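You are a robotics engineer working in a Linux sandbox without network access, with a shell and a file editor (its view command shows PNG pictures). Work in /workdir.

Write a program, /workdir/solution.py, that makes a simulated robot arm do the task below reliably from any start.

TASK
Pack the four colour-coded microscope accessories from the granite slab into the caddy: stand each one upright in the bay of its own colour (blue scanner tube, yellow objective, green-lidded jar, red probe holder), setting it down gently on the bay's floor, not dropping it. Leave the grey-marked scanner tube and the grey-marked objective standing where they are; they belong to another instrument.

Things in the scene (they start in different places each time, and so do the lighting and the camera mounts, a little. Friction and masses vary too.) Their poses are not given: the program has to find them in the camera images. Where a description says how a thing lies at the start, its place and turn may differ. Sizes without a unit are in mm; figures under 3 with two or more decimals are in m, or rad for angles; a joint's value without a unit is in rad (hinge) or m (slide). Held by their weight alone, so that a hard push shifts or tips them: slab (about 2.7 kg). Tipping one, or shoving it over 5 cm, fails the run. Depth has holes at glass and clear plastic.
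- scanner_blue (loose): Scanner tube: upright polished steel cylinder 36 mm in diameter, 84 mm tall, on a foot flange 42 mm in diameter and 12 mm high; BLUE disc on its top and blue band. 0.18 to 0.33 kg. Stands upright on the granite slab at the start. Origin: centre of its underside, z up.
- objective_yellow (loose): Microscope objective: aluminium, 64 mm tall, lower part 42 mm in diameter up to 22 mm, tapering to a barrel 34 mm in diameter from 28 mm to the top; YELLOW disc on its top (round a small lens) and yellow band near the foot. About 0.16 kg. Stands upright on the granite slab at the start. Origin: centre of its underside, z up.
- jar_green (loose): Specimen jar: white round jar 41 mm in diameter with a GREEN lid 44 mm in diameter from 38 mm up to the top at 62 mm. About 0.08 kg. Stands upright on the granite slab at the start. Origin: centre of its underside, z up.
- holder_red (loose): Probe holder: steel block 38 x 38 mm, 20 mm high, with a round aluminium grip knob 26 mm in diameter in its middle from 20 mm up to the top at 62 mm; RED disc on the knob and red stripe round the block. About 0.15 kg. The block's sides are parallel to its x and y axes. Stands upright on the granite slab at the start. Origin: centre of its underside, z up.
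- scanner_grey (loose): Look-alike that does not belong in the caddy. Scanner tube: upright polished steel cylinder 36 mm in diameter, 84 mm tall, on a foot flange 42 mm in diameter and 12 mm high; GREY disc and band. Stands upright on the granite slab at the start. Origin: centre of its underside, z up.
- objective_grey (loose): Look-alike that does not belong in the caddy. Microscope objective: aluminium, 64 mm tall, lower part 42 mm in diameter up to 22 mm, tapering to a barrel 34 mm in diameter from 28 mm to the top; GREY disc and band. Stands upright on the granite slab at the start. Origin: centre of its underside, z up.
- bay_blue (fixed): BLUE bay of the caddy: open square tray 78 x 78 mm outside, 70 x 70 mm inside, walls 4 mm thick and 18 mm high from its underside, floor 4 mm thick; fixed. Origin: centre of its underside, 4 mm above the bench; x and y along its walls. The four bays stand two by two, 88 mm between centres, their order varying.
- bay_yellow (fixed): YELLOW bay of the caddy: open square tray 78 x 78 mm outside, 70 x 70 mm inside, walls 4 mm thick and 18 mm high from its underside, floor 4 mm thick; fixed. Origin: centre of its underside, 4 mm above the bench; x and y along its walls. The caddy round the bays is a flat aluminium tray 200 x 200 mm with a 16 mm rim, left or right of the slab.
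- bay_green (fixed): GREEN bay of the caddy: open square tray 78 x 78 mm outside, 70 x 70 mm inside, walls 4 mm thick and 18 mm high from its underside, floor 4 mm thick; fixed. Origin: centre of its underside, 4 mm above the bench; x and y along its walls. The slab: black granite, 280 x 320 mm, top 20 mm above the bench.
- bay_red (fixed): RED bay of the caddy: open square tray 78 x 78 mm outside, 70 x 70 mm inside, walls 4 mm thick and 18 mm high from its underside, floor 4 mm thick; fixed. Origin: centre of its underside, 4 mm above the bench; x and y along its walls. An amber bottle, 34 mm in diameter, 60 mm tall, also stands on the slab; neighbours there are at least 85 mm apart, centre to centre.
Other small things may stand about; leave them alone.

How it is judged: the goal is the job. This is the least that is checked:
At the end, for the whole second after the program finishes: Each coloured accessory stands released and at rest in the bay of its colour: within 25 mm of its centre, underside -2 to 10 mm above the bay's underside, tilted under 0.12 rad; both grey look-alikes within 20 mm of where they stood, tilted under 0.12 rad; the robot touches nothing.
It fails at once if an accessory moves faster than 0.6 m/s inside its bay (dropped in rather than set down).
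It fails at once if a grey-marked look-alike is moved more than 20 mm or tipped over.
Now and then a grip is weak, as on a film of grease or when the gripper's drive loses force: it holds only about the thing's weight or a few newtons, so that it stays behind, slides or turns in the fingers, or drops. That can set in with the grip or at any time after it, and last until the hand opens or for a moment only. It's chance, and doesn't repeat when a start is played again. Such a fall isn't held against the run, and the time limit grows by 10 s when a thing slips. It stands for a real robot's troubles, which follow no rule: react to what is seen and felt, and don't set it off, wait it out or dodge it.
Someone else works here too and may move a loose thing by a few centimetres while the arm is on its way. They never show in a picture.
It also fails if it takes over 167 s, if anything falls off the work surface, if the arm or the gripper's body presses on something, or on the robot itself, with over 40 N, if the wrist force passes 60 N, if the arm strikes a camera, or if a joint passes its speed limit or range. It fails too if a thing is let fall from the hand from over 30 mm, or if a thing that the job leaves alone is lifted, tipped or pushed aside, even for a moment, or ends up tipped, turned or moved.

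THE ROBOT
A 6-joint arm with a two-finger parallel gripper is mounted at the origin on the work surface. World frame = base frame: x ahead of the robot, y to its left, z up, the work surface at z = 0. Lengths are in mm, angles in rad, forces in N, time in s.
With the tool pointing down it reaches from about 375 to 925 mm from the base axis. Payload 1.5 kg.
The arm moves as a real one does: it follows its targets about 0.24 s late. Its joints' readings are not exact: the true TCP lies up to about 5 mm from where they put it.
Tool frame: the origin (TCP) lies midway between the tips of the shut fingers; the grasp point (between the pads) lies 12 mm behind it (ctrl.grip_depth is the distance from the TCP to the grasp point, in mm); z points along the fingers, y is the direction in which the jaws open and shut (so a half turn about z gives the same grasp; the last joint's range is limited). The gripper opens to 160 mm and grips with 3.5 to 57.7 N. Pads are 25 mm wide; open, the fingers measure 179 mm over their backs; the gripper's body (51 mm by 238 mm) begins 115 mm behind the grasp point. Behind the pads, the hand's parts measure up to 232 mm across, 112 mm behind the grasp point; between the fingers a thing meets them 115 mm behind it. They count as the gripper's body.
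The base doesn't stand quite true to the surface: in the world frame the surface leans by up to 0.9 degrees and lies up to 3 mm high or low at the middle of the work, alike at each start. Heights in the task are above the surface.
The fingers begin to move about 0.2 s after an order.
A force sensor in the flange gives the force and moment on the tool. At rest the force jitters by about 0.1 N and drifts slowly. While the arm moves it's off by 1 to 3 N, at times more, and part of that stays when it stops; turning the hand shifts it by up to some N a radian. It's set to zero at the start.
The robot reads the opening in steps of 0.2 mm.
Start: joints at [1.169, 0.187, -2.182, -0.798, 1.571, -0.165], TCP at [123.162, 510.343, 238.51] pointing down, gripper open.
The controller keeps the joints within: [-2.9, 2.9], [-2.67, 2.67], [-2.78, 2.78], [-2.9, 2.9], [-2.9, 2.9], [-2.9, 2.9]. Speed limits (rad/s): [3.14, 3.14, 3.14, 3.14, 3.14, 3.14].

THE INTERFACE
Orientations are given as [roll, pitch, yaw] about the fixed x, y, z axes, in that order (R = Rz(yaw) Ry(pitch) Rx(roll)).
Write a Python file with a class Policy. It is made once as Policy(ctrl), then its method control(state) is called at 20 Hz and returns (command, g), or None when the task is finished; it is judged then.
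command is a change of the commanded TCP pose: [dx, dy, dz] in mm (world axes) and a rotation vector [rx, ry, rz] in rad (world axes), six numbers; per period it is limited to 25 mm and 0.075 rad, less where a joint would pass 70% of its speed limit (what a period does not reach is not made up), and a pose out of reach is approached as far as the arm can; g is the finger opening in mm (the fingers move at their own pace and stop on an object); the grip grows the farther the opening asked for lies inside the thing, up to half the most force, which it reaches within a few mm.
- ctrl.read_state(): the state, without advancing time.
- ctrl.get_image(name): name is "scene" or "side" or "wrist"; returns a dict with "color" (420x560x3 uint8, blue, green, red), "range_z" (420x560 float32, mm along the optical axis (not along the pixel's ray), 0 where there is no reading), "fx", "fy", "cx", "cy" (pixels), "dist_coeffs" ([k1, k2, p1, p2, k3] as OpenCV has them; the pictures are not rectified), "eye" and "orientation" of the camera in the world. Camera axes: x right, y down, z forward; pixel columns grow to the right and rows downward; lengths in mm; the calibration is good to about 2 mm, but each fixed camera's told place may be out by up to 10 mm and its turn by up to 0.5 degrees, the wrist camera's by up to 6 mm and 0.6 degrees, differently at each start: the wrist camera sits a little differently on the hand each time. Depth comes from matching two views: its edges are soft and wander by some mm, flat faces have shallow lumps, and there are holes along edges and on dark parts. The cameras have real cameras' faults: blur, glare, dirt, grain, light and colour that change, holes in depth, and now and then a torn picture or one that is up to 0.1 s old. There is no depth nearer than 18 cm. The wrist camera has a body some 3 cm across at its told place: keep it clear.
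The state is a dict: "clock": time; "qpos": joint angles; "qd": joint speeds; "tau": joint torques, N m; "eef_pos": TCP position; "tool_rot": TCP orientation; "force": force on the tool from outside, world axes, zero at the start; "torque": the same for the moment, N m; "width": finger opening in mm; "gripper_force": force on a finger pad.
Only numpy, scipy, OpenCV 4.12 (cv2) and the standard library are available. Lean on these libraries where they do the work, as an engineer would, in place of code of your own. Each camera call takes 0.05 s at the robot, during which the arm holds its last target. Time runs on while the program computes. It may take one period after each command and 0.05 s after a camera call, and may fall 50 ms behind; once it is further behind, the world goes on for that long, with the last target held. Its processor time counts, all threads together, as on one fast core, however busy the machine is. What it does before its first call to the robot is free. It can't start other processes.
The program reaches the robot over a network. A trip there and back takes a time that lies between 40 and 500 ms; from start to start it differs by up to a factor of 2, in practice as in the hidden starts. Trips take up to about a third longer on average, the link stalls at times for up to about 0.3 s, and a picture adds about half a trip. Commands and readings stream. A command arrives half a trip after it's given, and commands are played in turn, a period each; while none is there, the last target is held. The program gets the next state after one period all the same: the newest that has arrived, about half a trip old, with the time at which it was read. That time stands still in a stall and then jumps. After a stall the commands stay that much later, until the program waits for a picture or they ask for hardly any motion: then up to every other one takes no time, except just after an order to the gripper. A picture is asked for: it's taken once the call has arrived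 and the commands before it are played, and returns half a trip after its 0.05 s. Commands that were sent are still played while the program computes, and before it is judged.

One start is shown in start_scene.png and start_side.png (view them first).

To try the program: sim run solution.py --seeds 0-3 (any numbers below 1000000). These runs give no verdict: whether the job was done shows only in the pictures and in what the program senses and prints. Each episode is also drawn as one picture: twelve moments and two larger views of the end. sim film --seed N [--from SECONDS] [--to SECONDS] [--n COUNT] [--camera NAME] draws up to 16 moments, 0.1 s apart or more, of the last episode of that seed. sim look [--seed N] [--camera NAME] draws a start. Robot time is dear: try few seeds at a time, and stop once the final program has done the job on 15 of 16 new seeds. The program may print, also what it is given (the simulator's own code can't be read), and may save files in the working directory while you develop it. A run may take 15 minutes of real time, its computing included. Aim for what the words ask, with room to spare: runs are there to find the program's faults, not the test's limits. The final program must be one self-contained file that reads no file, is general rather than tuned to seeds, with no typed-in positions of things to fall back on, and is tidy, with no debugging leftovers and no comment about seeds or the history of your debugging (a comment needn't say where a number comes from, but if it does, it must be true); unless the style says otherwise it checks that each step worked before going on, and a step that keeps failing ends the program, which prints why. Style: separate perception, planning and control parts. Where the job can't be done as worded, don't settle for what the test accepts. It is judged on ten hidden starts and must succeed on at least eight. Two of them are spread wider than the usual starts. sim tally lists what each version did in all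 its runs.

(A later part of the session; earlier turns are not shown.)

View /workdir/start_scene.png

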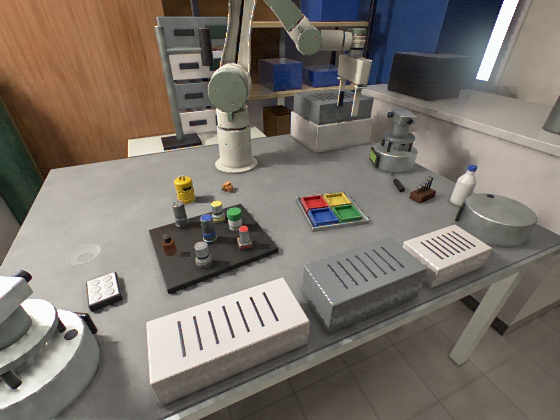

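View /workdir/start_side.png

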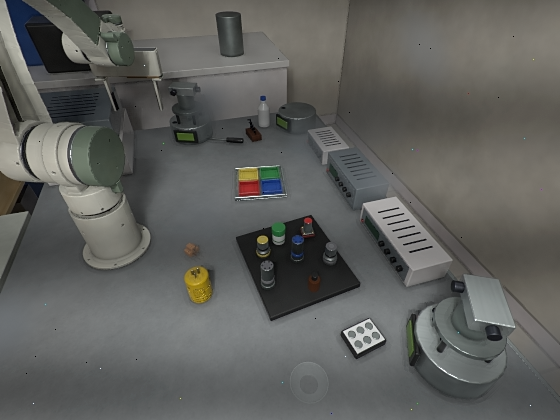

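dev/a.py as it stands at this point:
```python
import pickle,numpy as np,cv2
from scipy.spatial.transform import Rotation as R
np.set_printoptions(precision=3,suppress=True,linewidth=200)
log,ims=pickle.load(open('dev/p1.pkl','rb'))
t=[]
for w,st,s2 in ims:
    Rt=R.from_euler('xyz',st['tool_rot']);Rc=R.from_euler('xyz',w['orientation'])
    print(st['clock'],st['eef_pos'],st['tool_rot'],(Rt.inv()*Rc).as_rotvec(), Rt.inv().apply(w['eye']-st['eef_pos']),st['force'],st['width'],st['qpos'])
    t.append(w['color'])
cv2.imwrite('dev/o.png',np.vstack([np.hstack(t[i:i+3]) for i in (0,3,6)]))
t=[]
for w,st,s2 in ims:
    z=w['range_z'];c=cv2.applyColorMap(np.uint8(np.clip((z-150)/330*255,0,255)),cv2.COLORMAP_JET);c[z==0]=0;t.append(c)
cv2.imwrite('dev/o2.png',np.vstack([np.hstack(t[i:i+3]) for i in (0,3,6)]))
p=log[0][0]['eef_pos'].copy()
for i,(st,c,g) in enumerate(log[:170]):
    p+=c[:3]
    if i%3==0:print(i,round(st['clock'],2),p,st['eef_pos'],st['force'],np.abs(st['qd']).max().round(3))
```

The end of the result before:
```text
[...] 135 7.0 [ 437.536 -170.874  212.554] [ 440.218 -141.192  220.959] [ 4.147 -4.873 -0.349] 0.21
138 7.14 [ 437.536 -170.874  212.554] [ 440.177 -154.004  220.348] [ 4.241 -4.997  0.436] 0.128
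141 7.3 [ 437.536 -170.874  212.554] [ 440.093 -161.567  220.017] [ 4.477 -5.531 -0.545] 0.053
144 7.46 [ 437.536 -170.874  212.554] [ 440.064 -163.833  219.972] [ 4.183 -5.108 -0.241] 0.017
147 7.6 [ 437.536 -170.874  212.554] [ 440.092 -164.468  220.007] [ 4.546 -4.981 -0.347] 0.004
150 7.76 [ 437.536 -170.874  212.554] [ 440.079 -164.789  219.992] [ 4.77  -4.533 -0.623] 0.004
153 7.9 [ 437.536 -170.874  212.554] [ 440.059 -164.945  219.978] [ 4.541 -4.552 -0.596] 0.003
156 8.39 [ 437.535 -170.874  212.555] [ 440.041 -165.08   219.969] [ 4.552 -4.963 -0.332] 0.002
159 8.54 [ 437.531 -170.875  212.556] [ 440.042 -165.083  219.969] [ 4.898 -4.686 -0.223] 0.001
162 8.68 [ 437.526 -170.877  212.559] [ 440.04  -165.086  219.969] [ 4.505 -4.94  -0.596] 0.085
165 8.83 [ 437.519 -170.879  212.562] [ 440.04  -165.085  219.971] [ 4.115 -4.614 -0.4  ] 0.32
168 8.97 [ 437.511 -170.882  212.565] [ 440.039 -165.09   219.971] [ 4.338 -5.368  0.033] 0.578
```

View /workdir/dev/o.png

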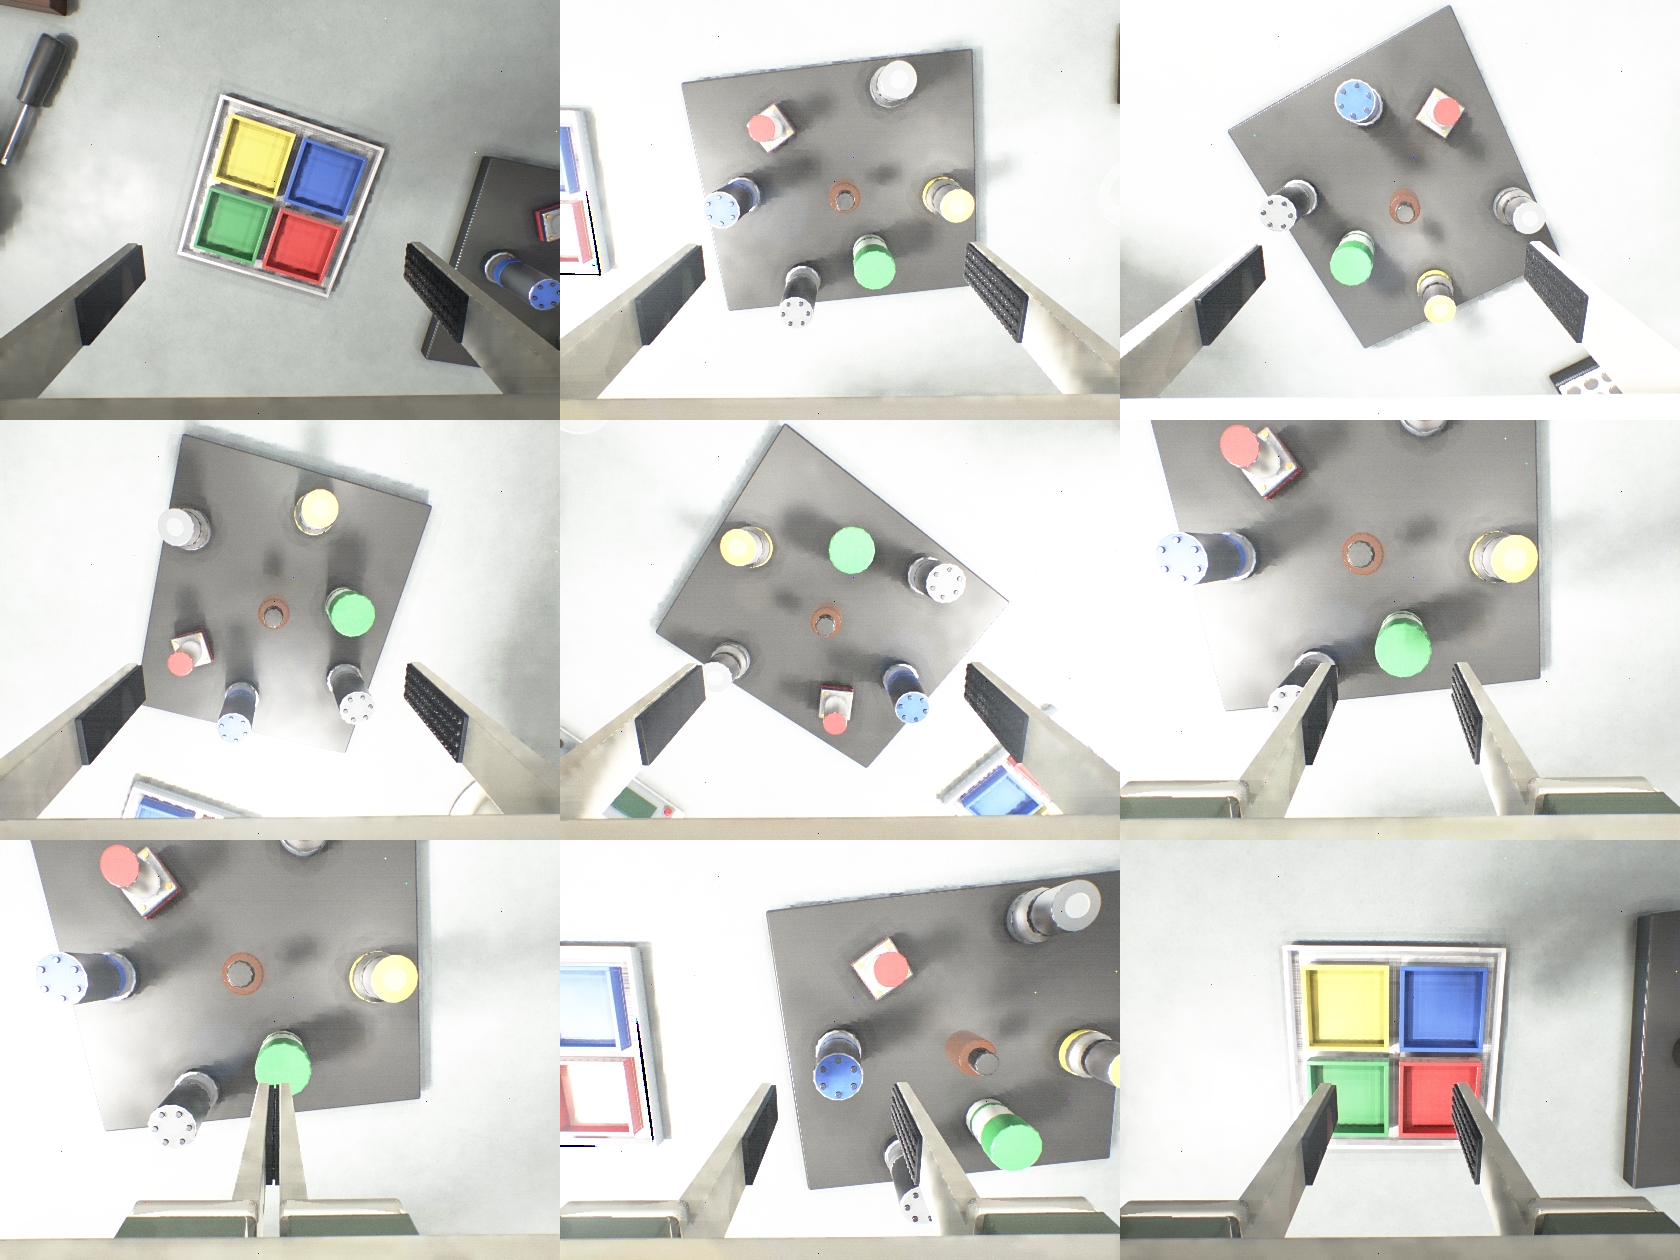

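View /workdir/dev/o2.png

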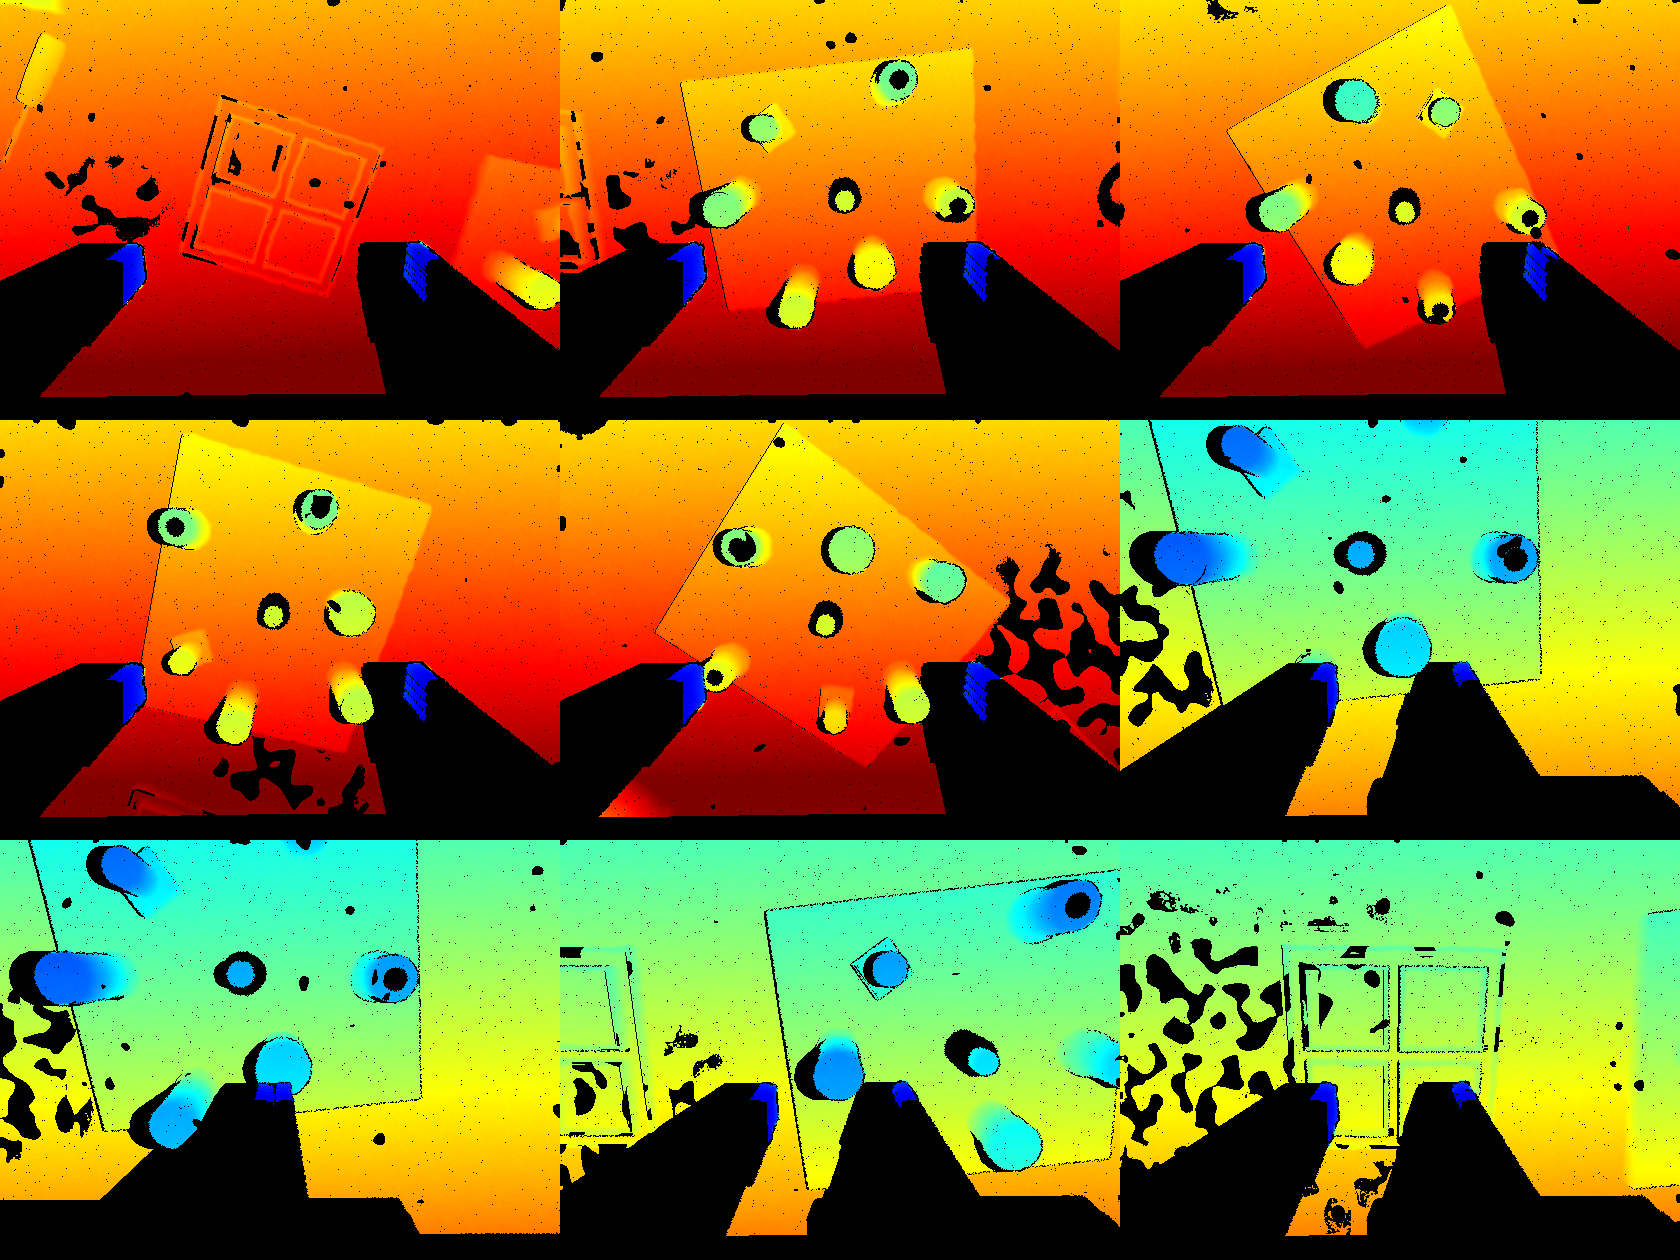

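```bash
cd /workdir; cat > dev/u.py <<'E'
import pickle,numpy as np,cv2
from scipy.spatial.transform import Rotation as R
np.set_printoptions(precision=2,suppress=True,linewidth=200)
def cloud(im):
    h,wd=im['range_z'].shape
    u,v=np.meshgrid(np.arange(wd),np.arange(h))
    K=np.array([[im['fx'],0,im['cx']],[0,im['fy'],im['cy']],[0,0,1]])
    n=cv2.undistortPoints(np.stack([u,v],-1).reshape(-1,1,2).astype('f4'),K,im['dist_coeffs']).reshape(h,wd,2)
    p=np.dstack([n,np.ones((h,wd))])*im['range_z'][...,None]
    return p@R.from_euler('xyz',im['orientation']).as_matrix().T+im['eye']
E
cat > dev/a.py <<'E'
from u import *
log,ims=pickle.load(open('dev/p1.pkl','rb'))
T=[]
for w,st,s2 in ims:
    P=cloud(w);ok=w['range_z']>0
    print('---',st['eef_pos'],st['tool_rot'])
    for nm,z0 in(('slab',20),('bench',0)):
        m=ok&(abs(P[...,2]-z0)<9)&(np.linalg.norm(P[...,:2]-st['eef_pos'][:2],axis=-1)<260)
        p=P[m];A=np.c_[p[:,:2]-st['eef_pos'][:2],np.ones(len(p))]
        k=np.ones(len(p),bool)
        if len(p)<100: continue
        for i in range(4):
            c=np.linalg.lstsq(A[k],p[k,2],rcond=None)[0];r=p[:,2]-A@c;k=abs(r)<2.5*r[k].std()
        print(nm,c*[1000,1000,1],r[k].std(),len(p))
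    m=(ok&(P[...,2]>60)&(P[...,2]<115)).astype('u1')
    n,l=cv2.connectedComponents(cv2.morphologyEx(m,cv2.MORPH_OPEN,np.ones((3,3))))
    hsv=cv2.cvtColor(w['color'],cv2.COLOR_BGR2HSV)
    o=[]
    for i in range(1,n):
        p=P[l==i]
        if len(p)<100:continue
        t=np.percentile(p[:,2],80);k=abs(p[:,2]-t)<3
        c,r=cv2.minEnclosingCircle(p[k,:2].astype('f4'))
        o.append(np.r_[c,np.median(p[k,2]),r,p[k,:2].mean(0),np.median(hsv[l==i][k],0)])
    for x in sorted(o,key=lambda x:x[0]):print(x)
    Rt=R.from_euler('xyz',st['tool_rot'])
    f=Rt.inv().apply(P[ok&(w['range_z']<220)]-st['eef_pos']);f=f[f[:,2]<10]
    for sg in(1,-1):
        g=f[(f[:,1]-2)*sg>0]
        if len(g):print('finger',st['width'],np.percentile(g,[2,50,98],axis=0).T.ravel())
    img=np.zeros((400,400,3),'u1');q=P[ok];o=np.argsort(q[:,2]);q=q[o]
    ij=(q[:,:2]-st['eef_pos'][:2]+200).astype(int);k=((ij>=0)&(ij<400)).all(1)
    img[ij[k,1],ij[k,0]]=cv2.applyColorMap(np.uint8(np.clip((q[k,2]+10)*2.1,0,255)),cv2.COLORMAP_JET)[:,0];T.append(img)
cv2.imwrite('dev/o.png',np.vstack([np.hstack(T[i:i+3]) for i in (0,3,6)]))
cv2.imwrite('dev/o2.png',np.hstack([cv2.resize(ims[i][0]['color'][200:400,170:380],None,fx=4,fy=4,interpolation=cv2.INTER_CUBIC) for i in (6,7)]))
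E
python3 dev/a.py
```

View /workdir/dev/o.png

View /workdir/pics/film_2_0.png

```text
--- [442.53 236.02 227.61] [ 3.14 -0.02  0.3 ]
slab [ -5.31 -14.84  15.83] 4.100496886677011 23194
bench [-8.93  6.88  5.25] 0.8533179215372353 88447
[440.82 -57.62 107.83  18.58 441.16 -55.22 112.   134.   184.  ]
finger 160.024 [-11.91   1.4    9.8   81.43  82.74  91.34 -33.13 -19.99  -3.76]
finger 160.024 [-15.96   0.16   9.06 -86.43 -77.96 -77.15 -32.9  -20.01  -2.6 ]
--- [ 440.05 -164.98  219.98] [-3.14  0.   -0.  ]
slab [-8.76  6.38 24.77] 0.8231405112174203 49578
bench [-8.88  6.36  4.72] 0.8496970268954928 56210
[ 335.05 -125.    110.79   17.44  335.8  -124.93   75.      2.    244.  ]
[ 370.84 -206.15   87.13   21.39  371.57 -205.57   67.     67.    254.  ]
[ 440.25 -285.86   88.51   16.73  444.6  -284.21   30.     30.    255.  ]
[441.8  -58.23 110.16  17.86 441.78 -59.44 102.    24.   255.  ]
[ 443.37 -174.88   84.72    9.68  443.67 -174.78   20.     11.    159.  ]
[514.24 -97.06  87.17  12.79 514.6  -96.79   2.    71.   254.  ]
[ 557.96 -223.13   88.     16.6   557.61 -222.54   60.      1.    245.  ]
finger 160.024 [-12.02   0.89   9.51  81.58  82.86  91.86 -33.15 -18.83  -3.19]
finger 160.024 [-15.88   0.35   9.   -86.2  -78.01 -77.16 -33.05 -19.59  -2.29]
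--- [ 440.02 -165.14  219.97] [-3.14  0.    1.2 ]
slab [-15.15  -0.21  24.8 ] 0.8276139688675385 49029
bench [-14.84  -0.25   4.7 ] 0.8305299532982982 56903
[ 337.76 -126.19  111.     18.02  338.3  -126.15   75.      2.    241.  ]
[ 373.96 -207.47   87.8    21.66  374.04 -206.99   68.     61.    254.  ]
[ 443.73 -288.65   89.15   16.86  444.24 -283.36   30.     37.    255.  ]
[444.09 -61.06 109.49  17.61 444.13 -61.36 104.    75.   254.  ]
[ 446.44 -177.11   84.79    9.55  446.21 -176.91   19.     11.    190.  ]
[517.32 -98.64  85.98  12.58 516.69 -98.62   2.    91.   254.  ]
[ 560.69 -225.59   87.42   16.92  559.47 -223.31   60.      1.    243.  ]
finger 160.024 [-12.11   0.21   9.45  81.34  82.75  90.74 -32.81 -19.85  -4.15]
finger 160.024 [-15.89   0.27   9.15 -86.65 -78.16 -77.27 -32.83 -20.11  -1.74]
--- [ 439.94 -165.08  220.03] [ 3.14 -0.   -1.2 ]
slab [-0.44  3.16 24.79] 0.8231663554067122 51966
bench [-0.33  2.93  4.72] 0.8600521621431794 53050
[ 335.99 -122.42  109.69   18.07  336.2  -122.84   60.      2.    246.  ]
[ 372.07 -202.8    86.75   21.61  372.1  -203.2    66.     72.    252.  ]
[ 439.71 -281.55   88.74   15.88  436.1  -276.84   30.     37.    255.  ]
[442.3  -56.19 109.94  17.62 442.81 -56.62 103.    17.   255.  ]
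[ 444.63 -171.49   84.67    9.69  444.79 -171.74   21.     11.    165.5 ]
[ 446.32 -285.58   88.84   15.24  450.96 -286.26   30.     37.    255.  ]
[515.82 -92.78  87.51  13.1  515.5  -93.73   2.    79.   254.5 ]
[ 559.52 -220.44   88.96   17.18  558.85 -219.84   60.      2.    236.  ]
finger 160.024 [-12.29   1.12   9.62  81.45  82.67  91.01 -33.09 -19.53  -3.78]
finger 160.024 [-15.14   0.32   9.21 -86.38 -78.07 -77.08 -32.99 -20.1   -3.12]
--- [ 440.01 -164.91  220.04] [-3.14 -0.   -2.4 ]
slab [-0.57 -5.85 24.82] 0.8247746526263849 50256
bench [-0.46 -6.18  4.77] 0.8514999659565247 53727
[ 339.42 -121.71  109.36   17.38  339.38 -122.11   30.      1.    252.  ]
[ 375.87 -203.     87.14   21.26  375.91 -203.34   68.     54.    254.  ]
[ 445.4  -282.41   90.06   17.04  446.96 -286.18   30.     52.    255.  ]
[445.79 -55.72 108.88  17.71 445.27 -55.95 103.    66.   254.  ]
[ 448.41 -171.4    84.93    9.19  447.76 -171.49   19.     11.    163.  ]
[520.12 -94.05  86.75  13.21 518.88 -94.14   2.    88.   254.  ]
[ 562.82 -219.41   89.57   17.04  559.07 -218.09   60.      1.    247.  ]
[ 806.87 -206.04   71.24    8.47  806.65 -206.65   90.      7.    226.  ]
finger 160.024 [-12.     1.47  10.02  81.33  82.66  90.9  -33.28 -20.31  -4.2 ]
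finger 160.024 [-15.18   0.33   8.95 -86.3  -78.2  -77.1  -32.74 -19.32  -2.88]
--- [ 372.09 -199.96  139.99] [ 3.14 -0.   -0.  ]
slab [-9.21  6.39 24.57] 0.7338647284551135 74275
bench [-9.28  6.46  4.53] 0.7233718280351102 50047
[ 371.11 -207.48   86.66   21.54  371.79 -207.4    67.     65.    253.  ]
[ 440.81 -287.27   87.89   16.94  438.57 -287.16   30.     55.    255.  ]
[441.6  -60.44 109.5   18.08 442.21 -61.06  99.    10.   255.  ]
[ 443.54 -176.23   84.17    9.81  443.42 -176.44   20.     10.    176.  ]
[514.64 -97.31  86.43  13.16 514.74 -98.05   2.    77.   255.  ]
finger 69.89000000000001 [  5.2    8.92   9.78  36.63  40.64  47.36 -29.83 -18.21   1.77]
finger 69.89000000000001 [-12.7    5.22   9.63 -41.86 -33.26 -31.99 -32.39 -21.    -1.48]
--- [ 372.02 -199.97  139.95] [ 3.14  0.   -0.  ]
slab [-9.33  6.36 24.58] 0.7305497785555999 74347
bench [-9.34  6.28  4.51] 0.7259596518502462 53539
[ 335.16 -126.09  110.18   18.    336.44 -126.17   60.      1.    248.  ]
[ 371.58 -207.61   86.62   21.37  375.13 -208.     67.     71.    253.  ]
[ 440.28 -287.44   87.86   16.79  441.34 -287.26   30.     48.    255.  ]
[441.26 -60.59 109.49  18.13 442.   -61.32 100.    12.   255.  ]
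[ 443.51 -176.35   84.23    9.84  443.64 -176.39   20.     11.    172.  ]
[515.53 -98.26  86.39  13.5  514.65 -98.12   2.    80.   255.  ]
finger 0.482 [  4.77   8.78   9.63   2.11   7.39  11.87 -29.93 -17.14  -0.66]
finger 0.482 [  6.67   8.92  10.    -7.21  -2.79   1.66 -29.22 -18.59   1.6 ]
--- [439.87 -55.3  139.99] [ 3.14  0.   -0.  ]
slab [-5.05 -3.94 22.98] 1.3096940599205393 71201
bench [-8.18  6.55  4.3 ] 0.7596432495100485 59204
[ 370.4  -206.3    85.97   22.36  372.17 -205.19   67.     74.    253.  ]
[ 440.65 -277.34   86.75   13.86  440.48 -273.27   30.     35.    254.  ]
[442.12 -58.89 109.04  17.76 442.34 -58.96 110.   101.   232.  ]
[ 443.72 -174.68   83.53    9.78  444.29 -174.06   20.     11.    161.  ]
[514.89 -95.97  86.03  12.46 515.08 -95.71   2.    85.   255.  ]
[ 558.93 -223.75   86.73   17.68  558.52 -221.67   60.      4.    197.  ]
finger 69.89000000000001 [  5.42   9.03   9.88  36.41  40.46  46.91 -29.48 -18.02  -0.86]
finger 69.89000000000001 [-12.73   6.02  10.09 -41.8  -33.41 -32.39 -32.15 -21.32  -1.57]
--- [440.14 229.6  139.97] [-3.14  0.   -0.  ]
slab [ -8.21 -17.99  16.2 ] 4.51444948479501 29742
bench [-6.9   7.75  4.92] 0.7479951377864973 101784
finger 69.89000000000001 [  5.52   9.09  10.02  36.08  39.76  45.88 -30.32 -19.    -1.9 ]
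finger 69.89000000000001 [-14.5    5.35   9.82 -42.22 -33.77 -32.56 -32.44 -20.77   1.81]
```

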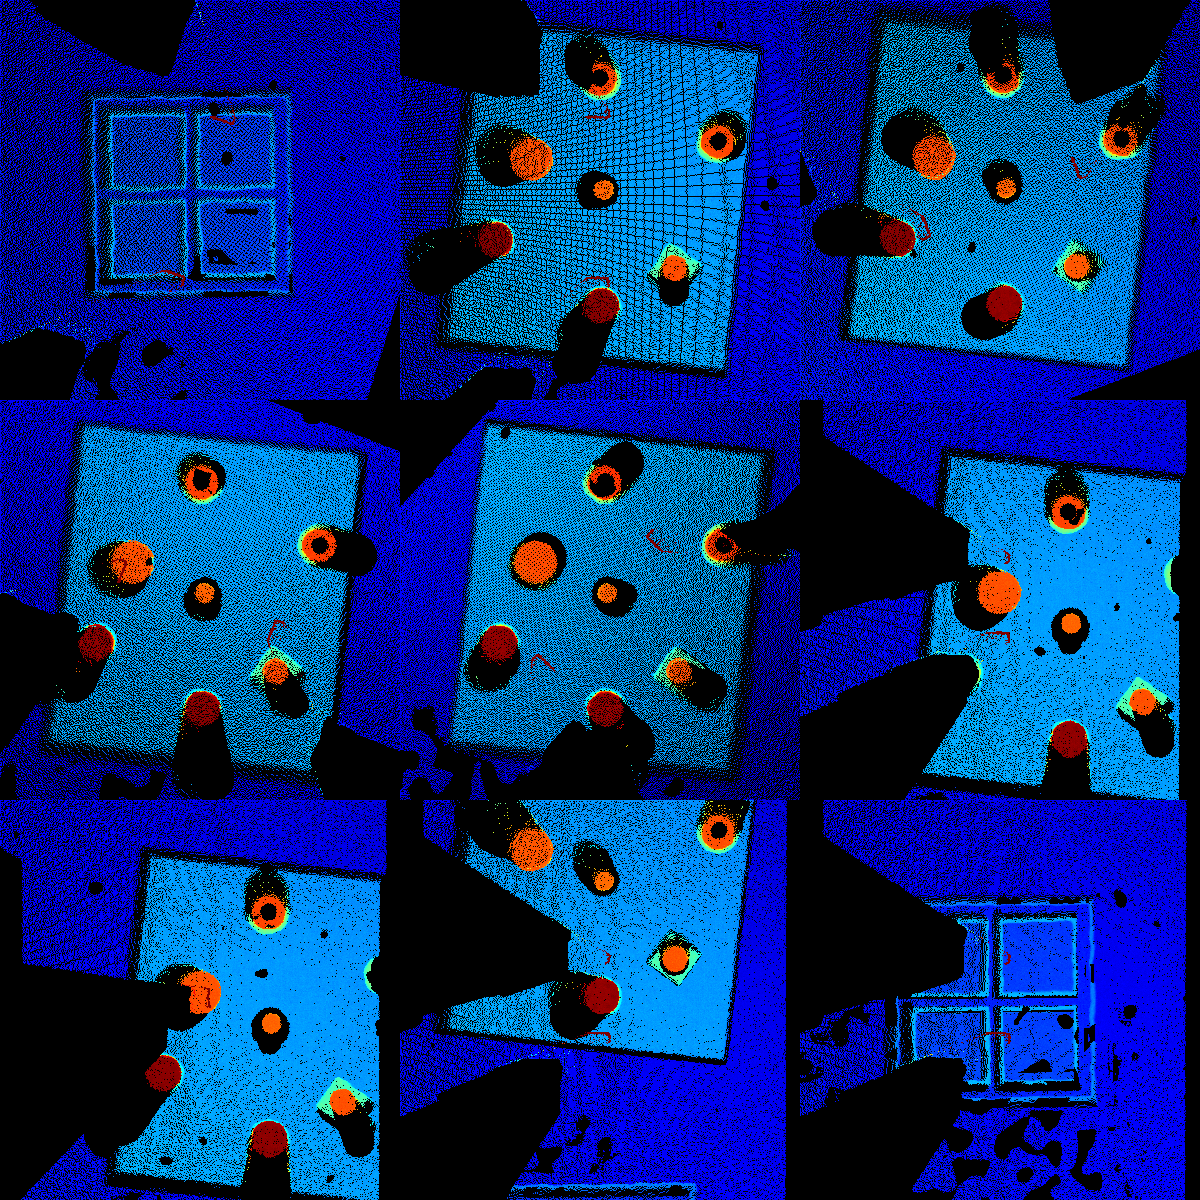

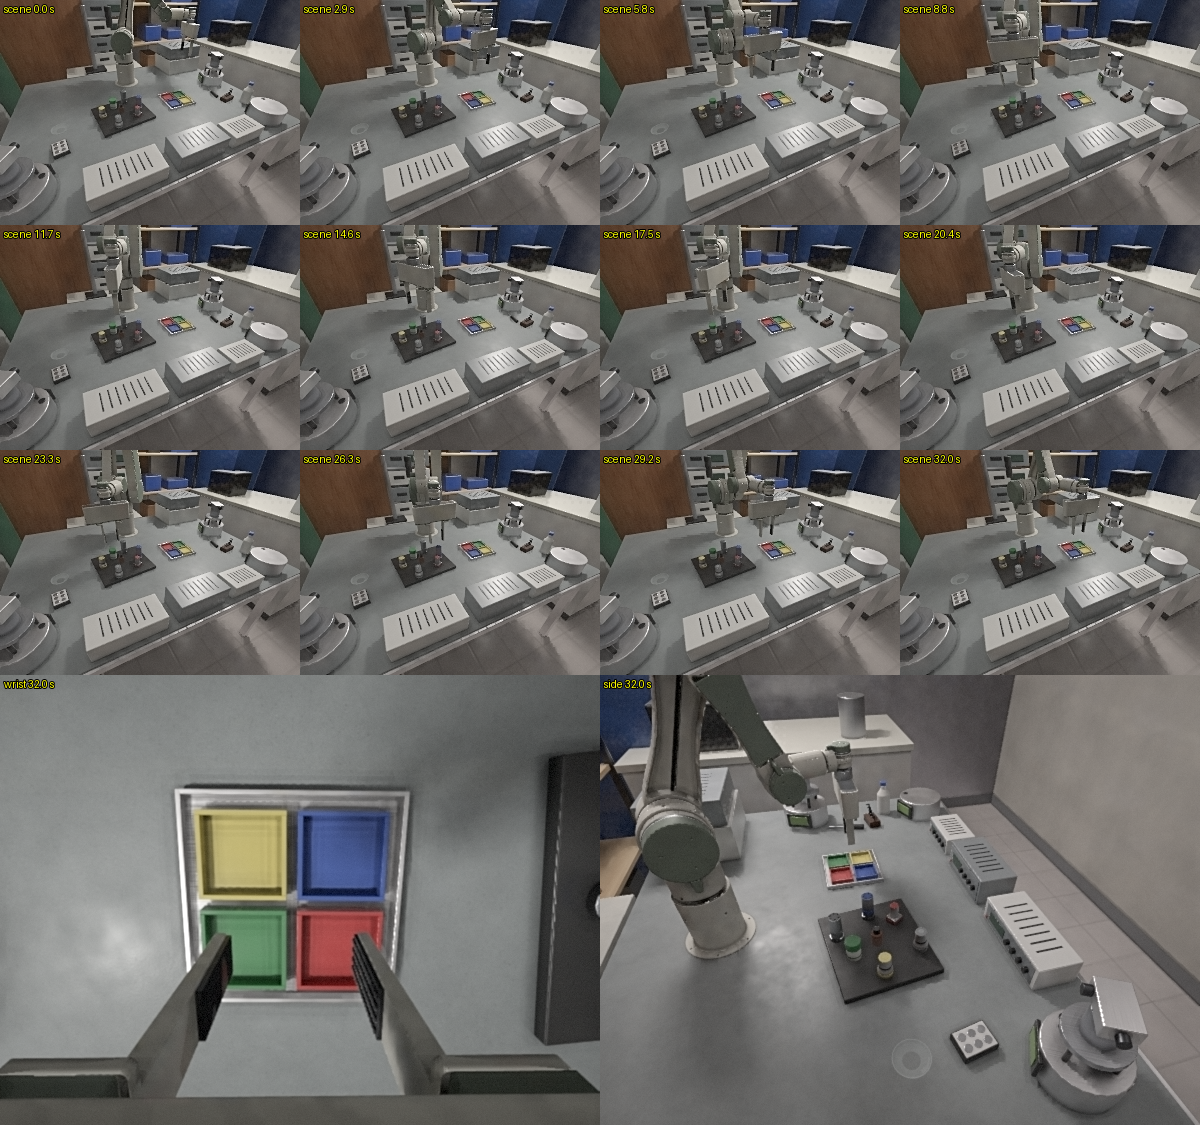

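```bash
cd /workdir; cat > dev/a.py <<'E'
from u import *
from scipy.optimize import least_squares
log,ims=pickle.load(open('dev/p1.pkl','rb'))
Q=np.array([s['qpos'] for s,_,_ in log])[::5];X=np.array([s['eef_pos'] for s,_,_ in log])[::5];E=R.from_euler('xyz',[s['tool_rot'] for s,_,_ in log][::5])
def Ry(a):return R.from_euler('y',a[:,None] if 0 else a)
def fk(q,p,s5):
    d1,a2,a3,d4,d5,d6,o=p
    r1=R.from_euler('z',q[:,0]);r2=r1*Ry(-q[:,1]*-1)
    return
# planar model
for sg in(1,-1):
  def f(p):
    d1,a2,a3,d4,d5,d6,o,o3=p
    q=Q.T;t2=sg*q[1];t3=sg*(q[1]-q[2])+o3;t4=sg*(q[1]-q[2]+q[3])
    r=o+a2*np.sin(t2)+a3*np.sin(t3)+d5*np.sin(t4);z=d1+a2*np.cos(t2)+a3*np.cos(t3)+d5*np.cos(t4)
    W=np.c_[r*np.cos(q[0])-d4*np.sin(q[0]),r*np.sin(q[0])+d4*np.cos(q[0]),z]
    return (W+d6*E.apply([0,0,1])-X).ravel()
  s=least_squares(f,[200,400,400,90,90,280,0,0]);print(sg,s.x,np.abs(s.fun).max())
q=Q.T
for s5 in(1,-1):
  M=R.from_euler('z',q[0])*Ry(q[1]-q[2]+q[3])*R.from_euler('z',s5*(q[4]-np.pi/2))*R.from_euler('x',q[5])
  D=(M.inv()*E);print(s5,(D*D[0].inv()).magnitude().max(),D[0].as_matrix())
print([(round(s['clock'],2),round(s['width'],1),g) for s,_,g in log if 22.7<s['clock']<24.6][::2])
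T=[]
for w,st,s2 in [ims[1],ims[5],ims[6]]:
    P=cloud(w);ok=w['range_z']>0
    Rt=R.from_euler('xyz',st['tool_rot'])
    f=Rt.inv().apply(P[ok&(w['range_z']<230)]-st['eef_pos'])
    for a,b in((1,0),(0,2)):
        img=np.zeros((350,1000 if a==1 else 400,3),'u1')
        for p in f: cv2.circle(img,(int(img.shape[1]/2+p[a]*5),int(220+p[b]*5)),1,(255,255,255) if p[1]>2 else (0,255,255),-1)
        cv2.drawMarker(img,(img.shape[1]//2,220),(0,0,255));T.append(img)
cv2.imwrite('dev/o.png',np.vstack([np.hstack(T[i:i+2]) for i in (0,2,4)]))
E
python3 dev/a.py
```

View /workdir/dev/o.png

```text
1 [339.56 420.47 333.94  86.33 206.47 275.17  -0.     0.  ] 3.126388037344441e-13
-1 [ 509.59 -351.95  352.42   86.32  301.24  244.54  901.61    1.94] 36.811852919797786
1 1.0477053056695679e-15 [[ 0.  0.  1.]
 [ 0. -1.  0.]
 [ 1.  0. -0.]]
-1 0.00835298583538163 [[-0.  0.  1.]
 [-0. -1.  0.]
 [ 1.  0.  0.]]
[(22.73, 69.9, 70), (23.15, 69.9, 0), (23.27, 69.9, 0), (23.36, 69.9, 0), (23.46, 69.9, 0), (23.56, 63.1, 0), (23.65, 46.3, 0), (23.76, 24.6, 0), (23.87, 4.6, 0), (23.97, 0.5, 0), (24.06, 0.5, 0), (24.06, 0.5, 0), (24.06, 0.5, 0), (24.37, 0.5, 0), (24.46, 0.5, 0), (24.56, 0.5, 0)]
```

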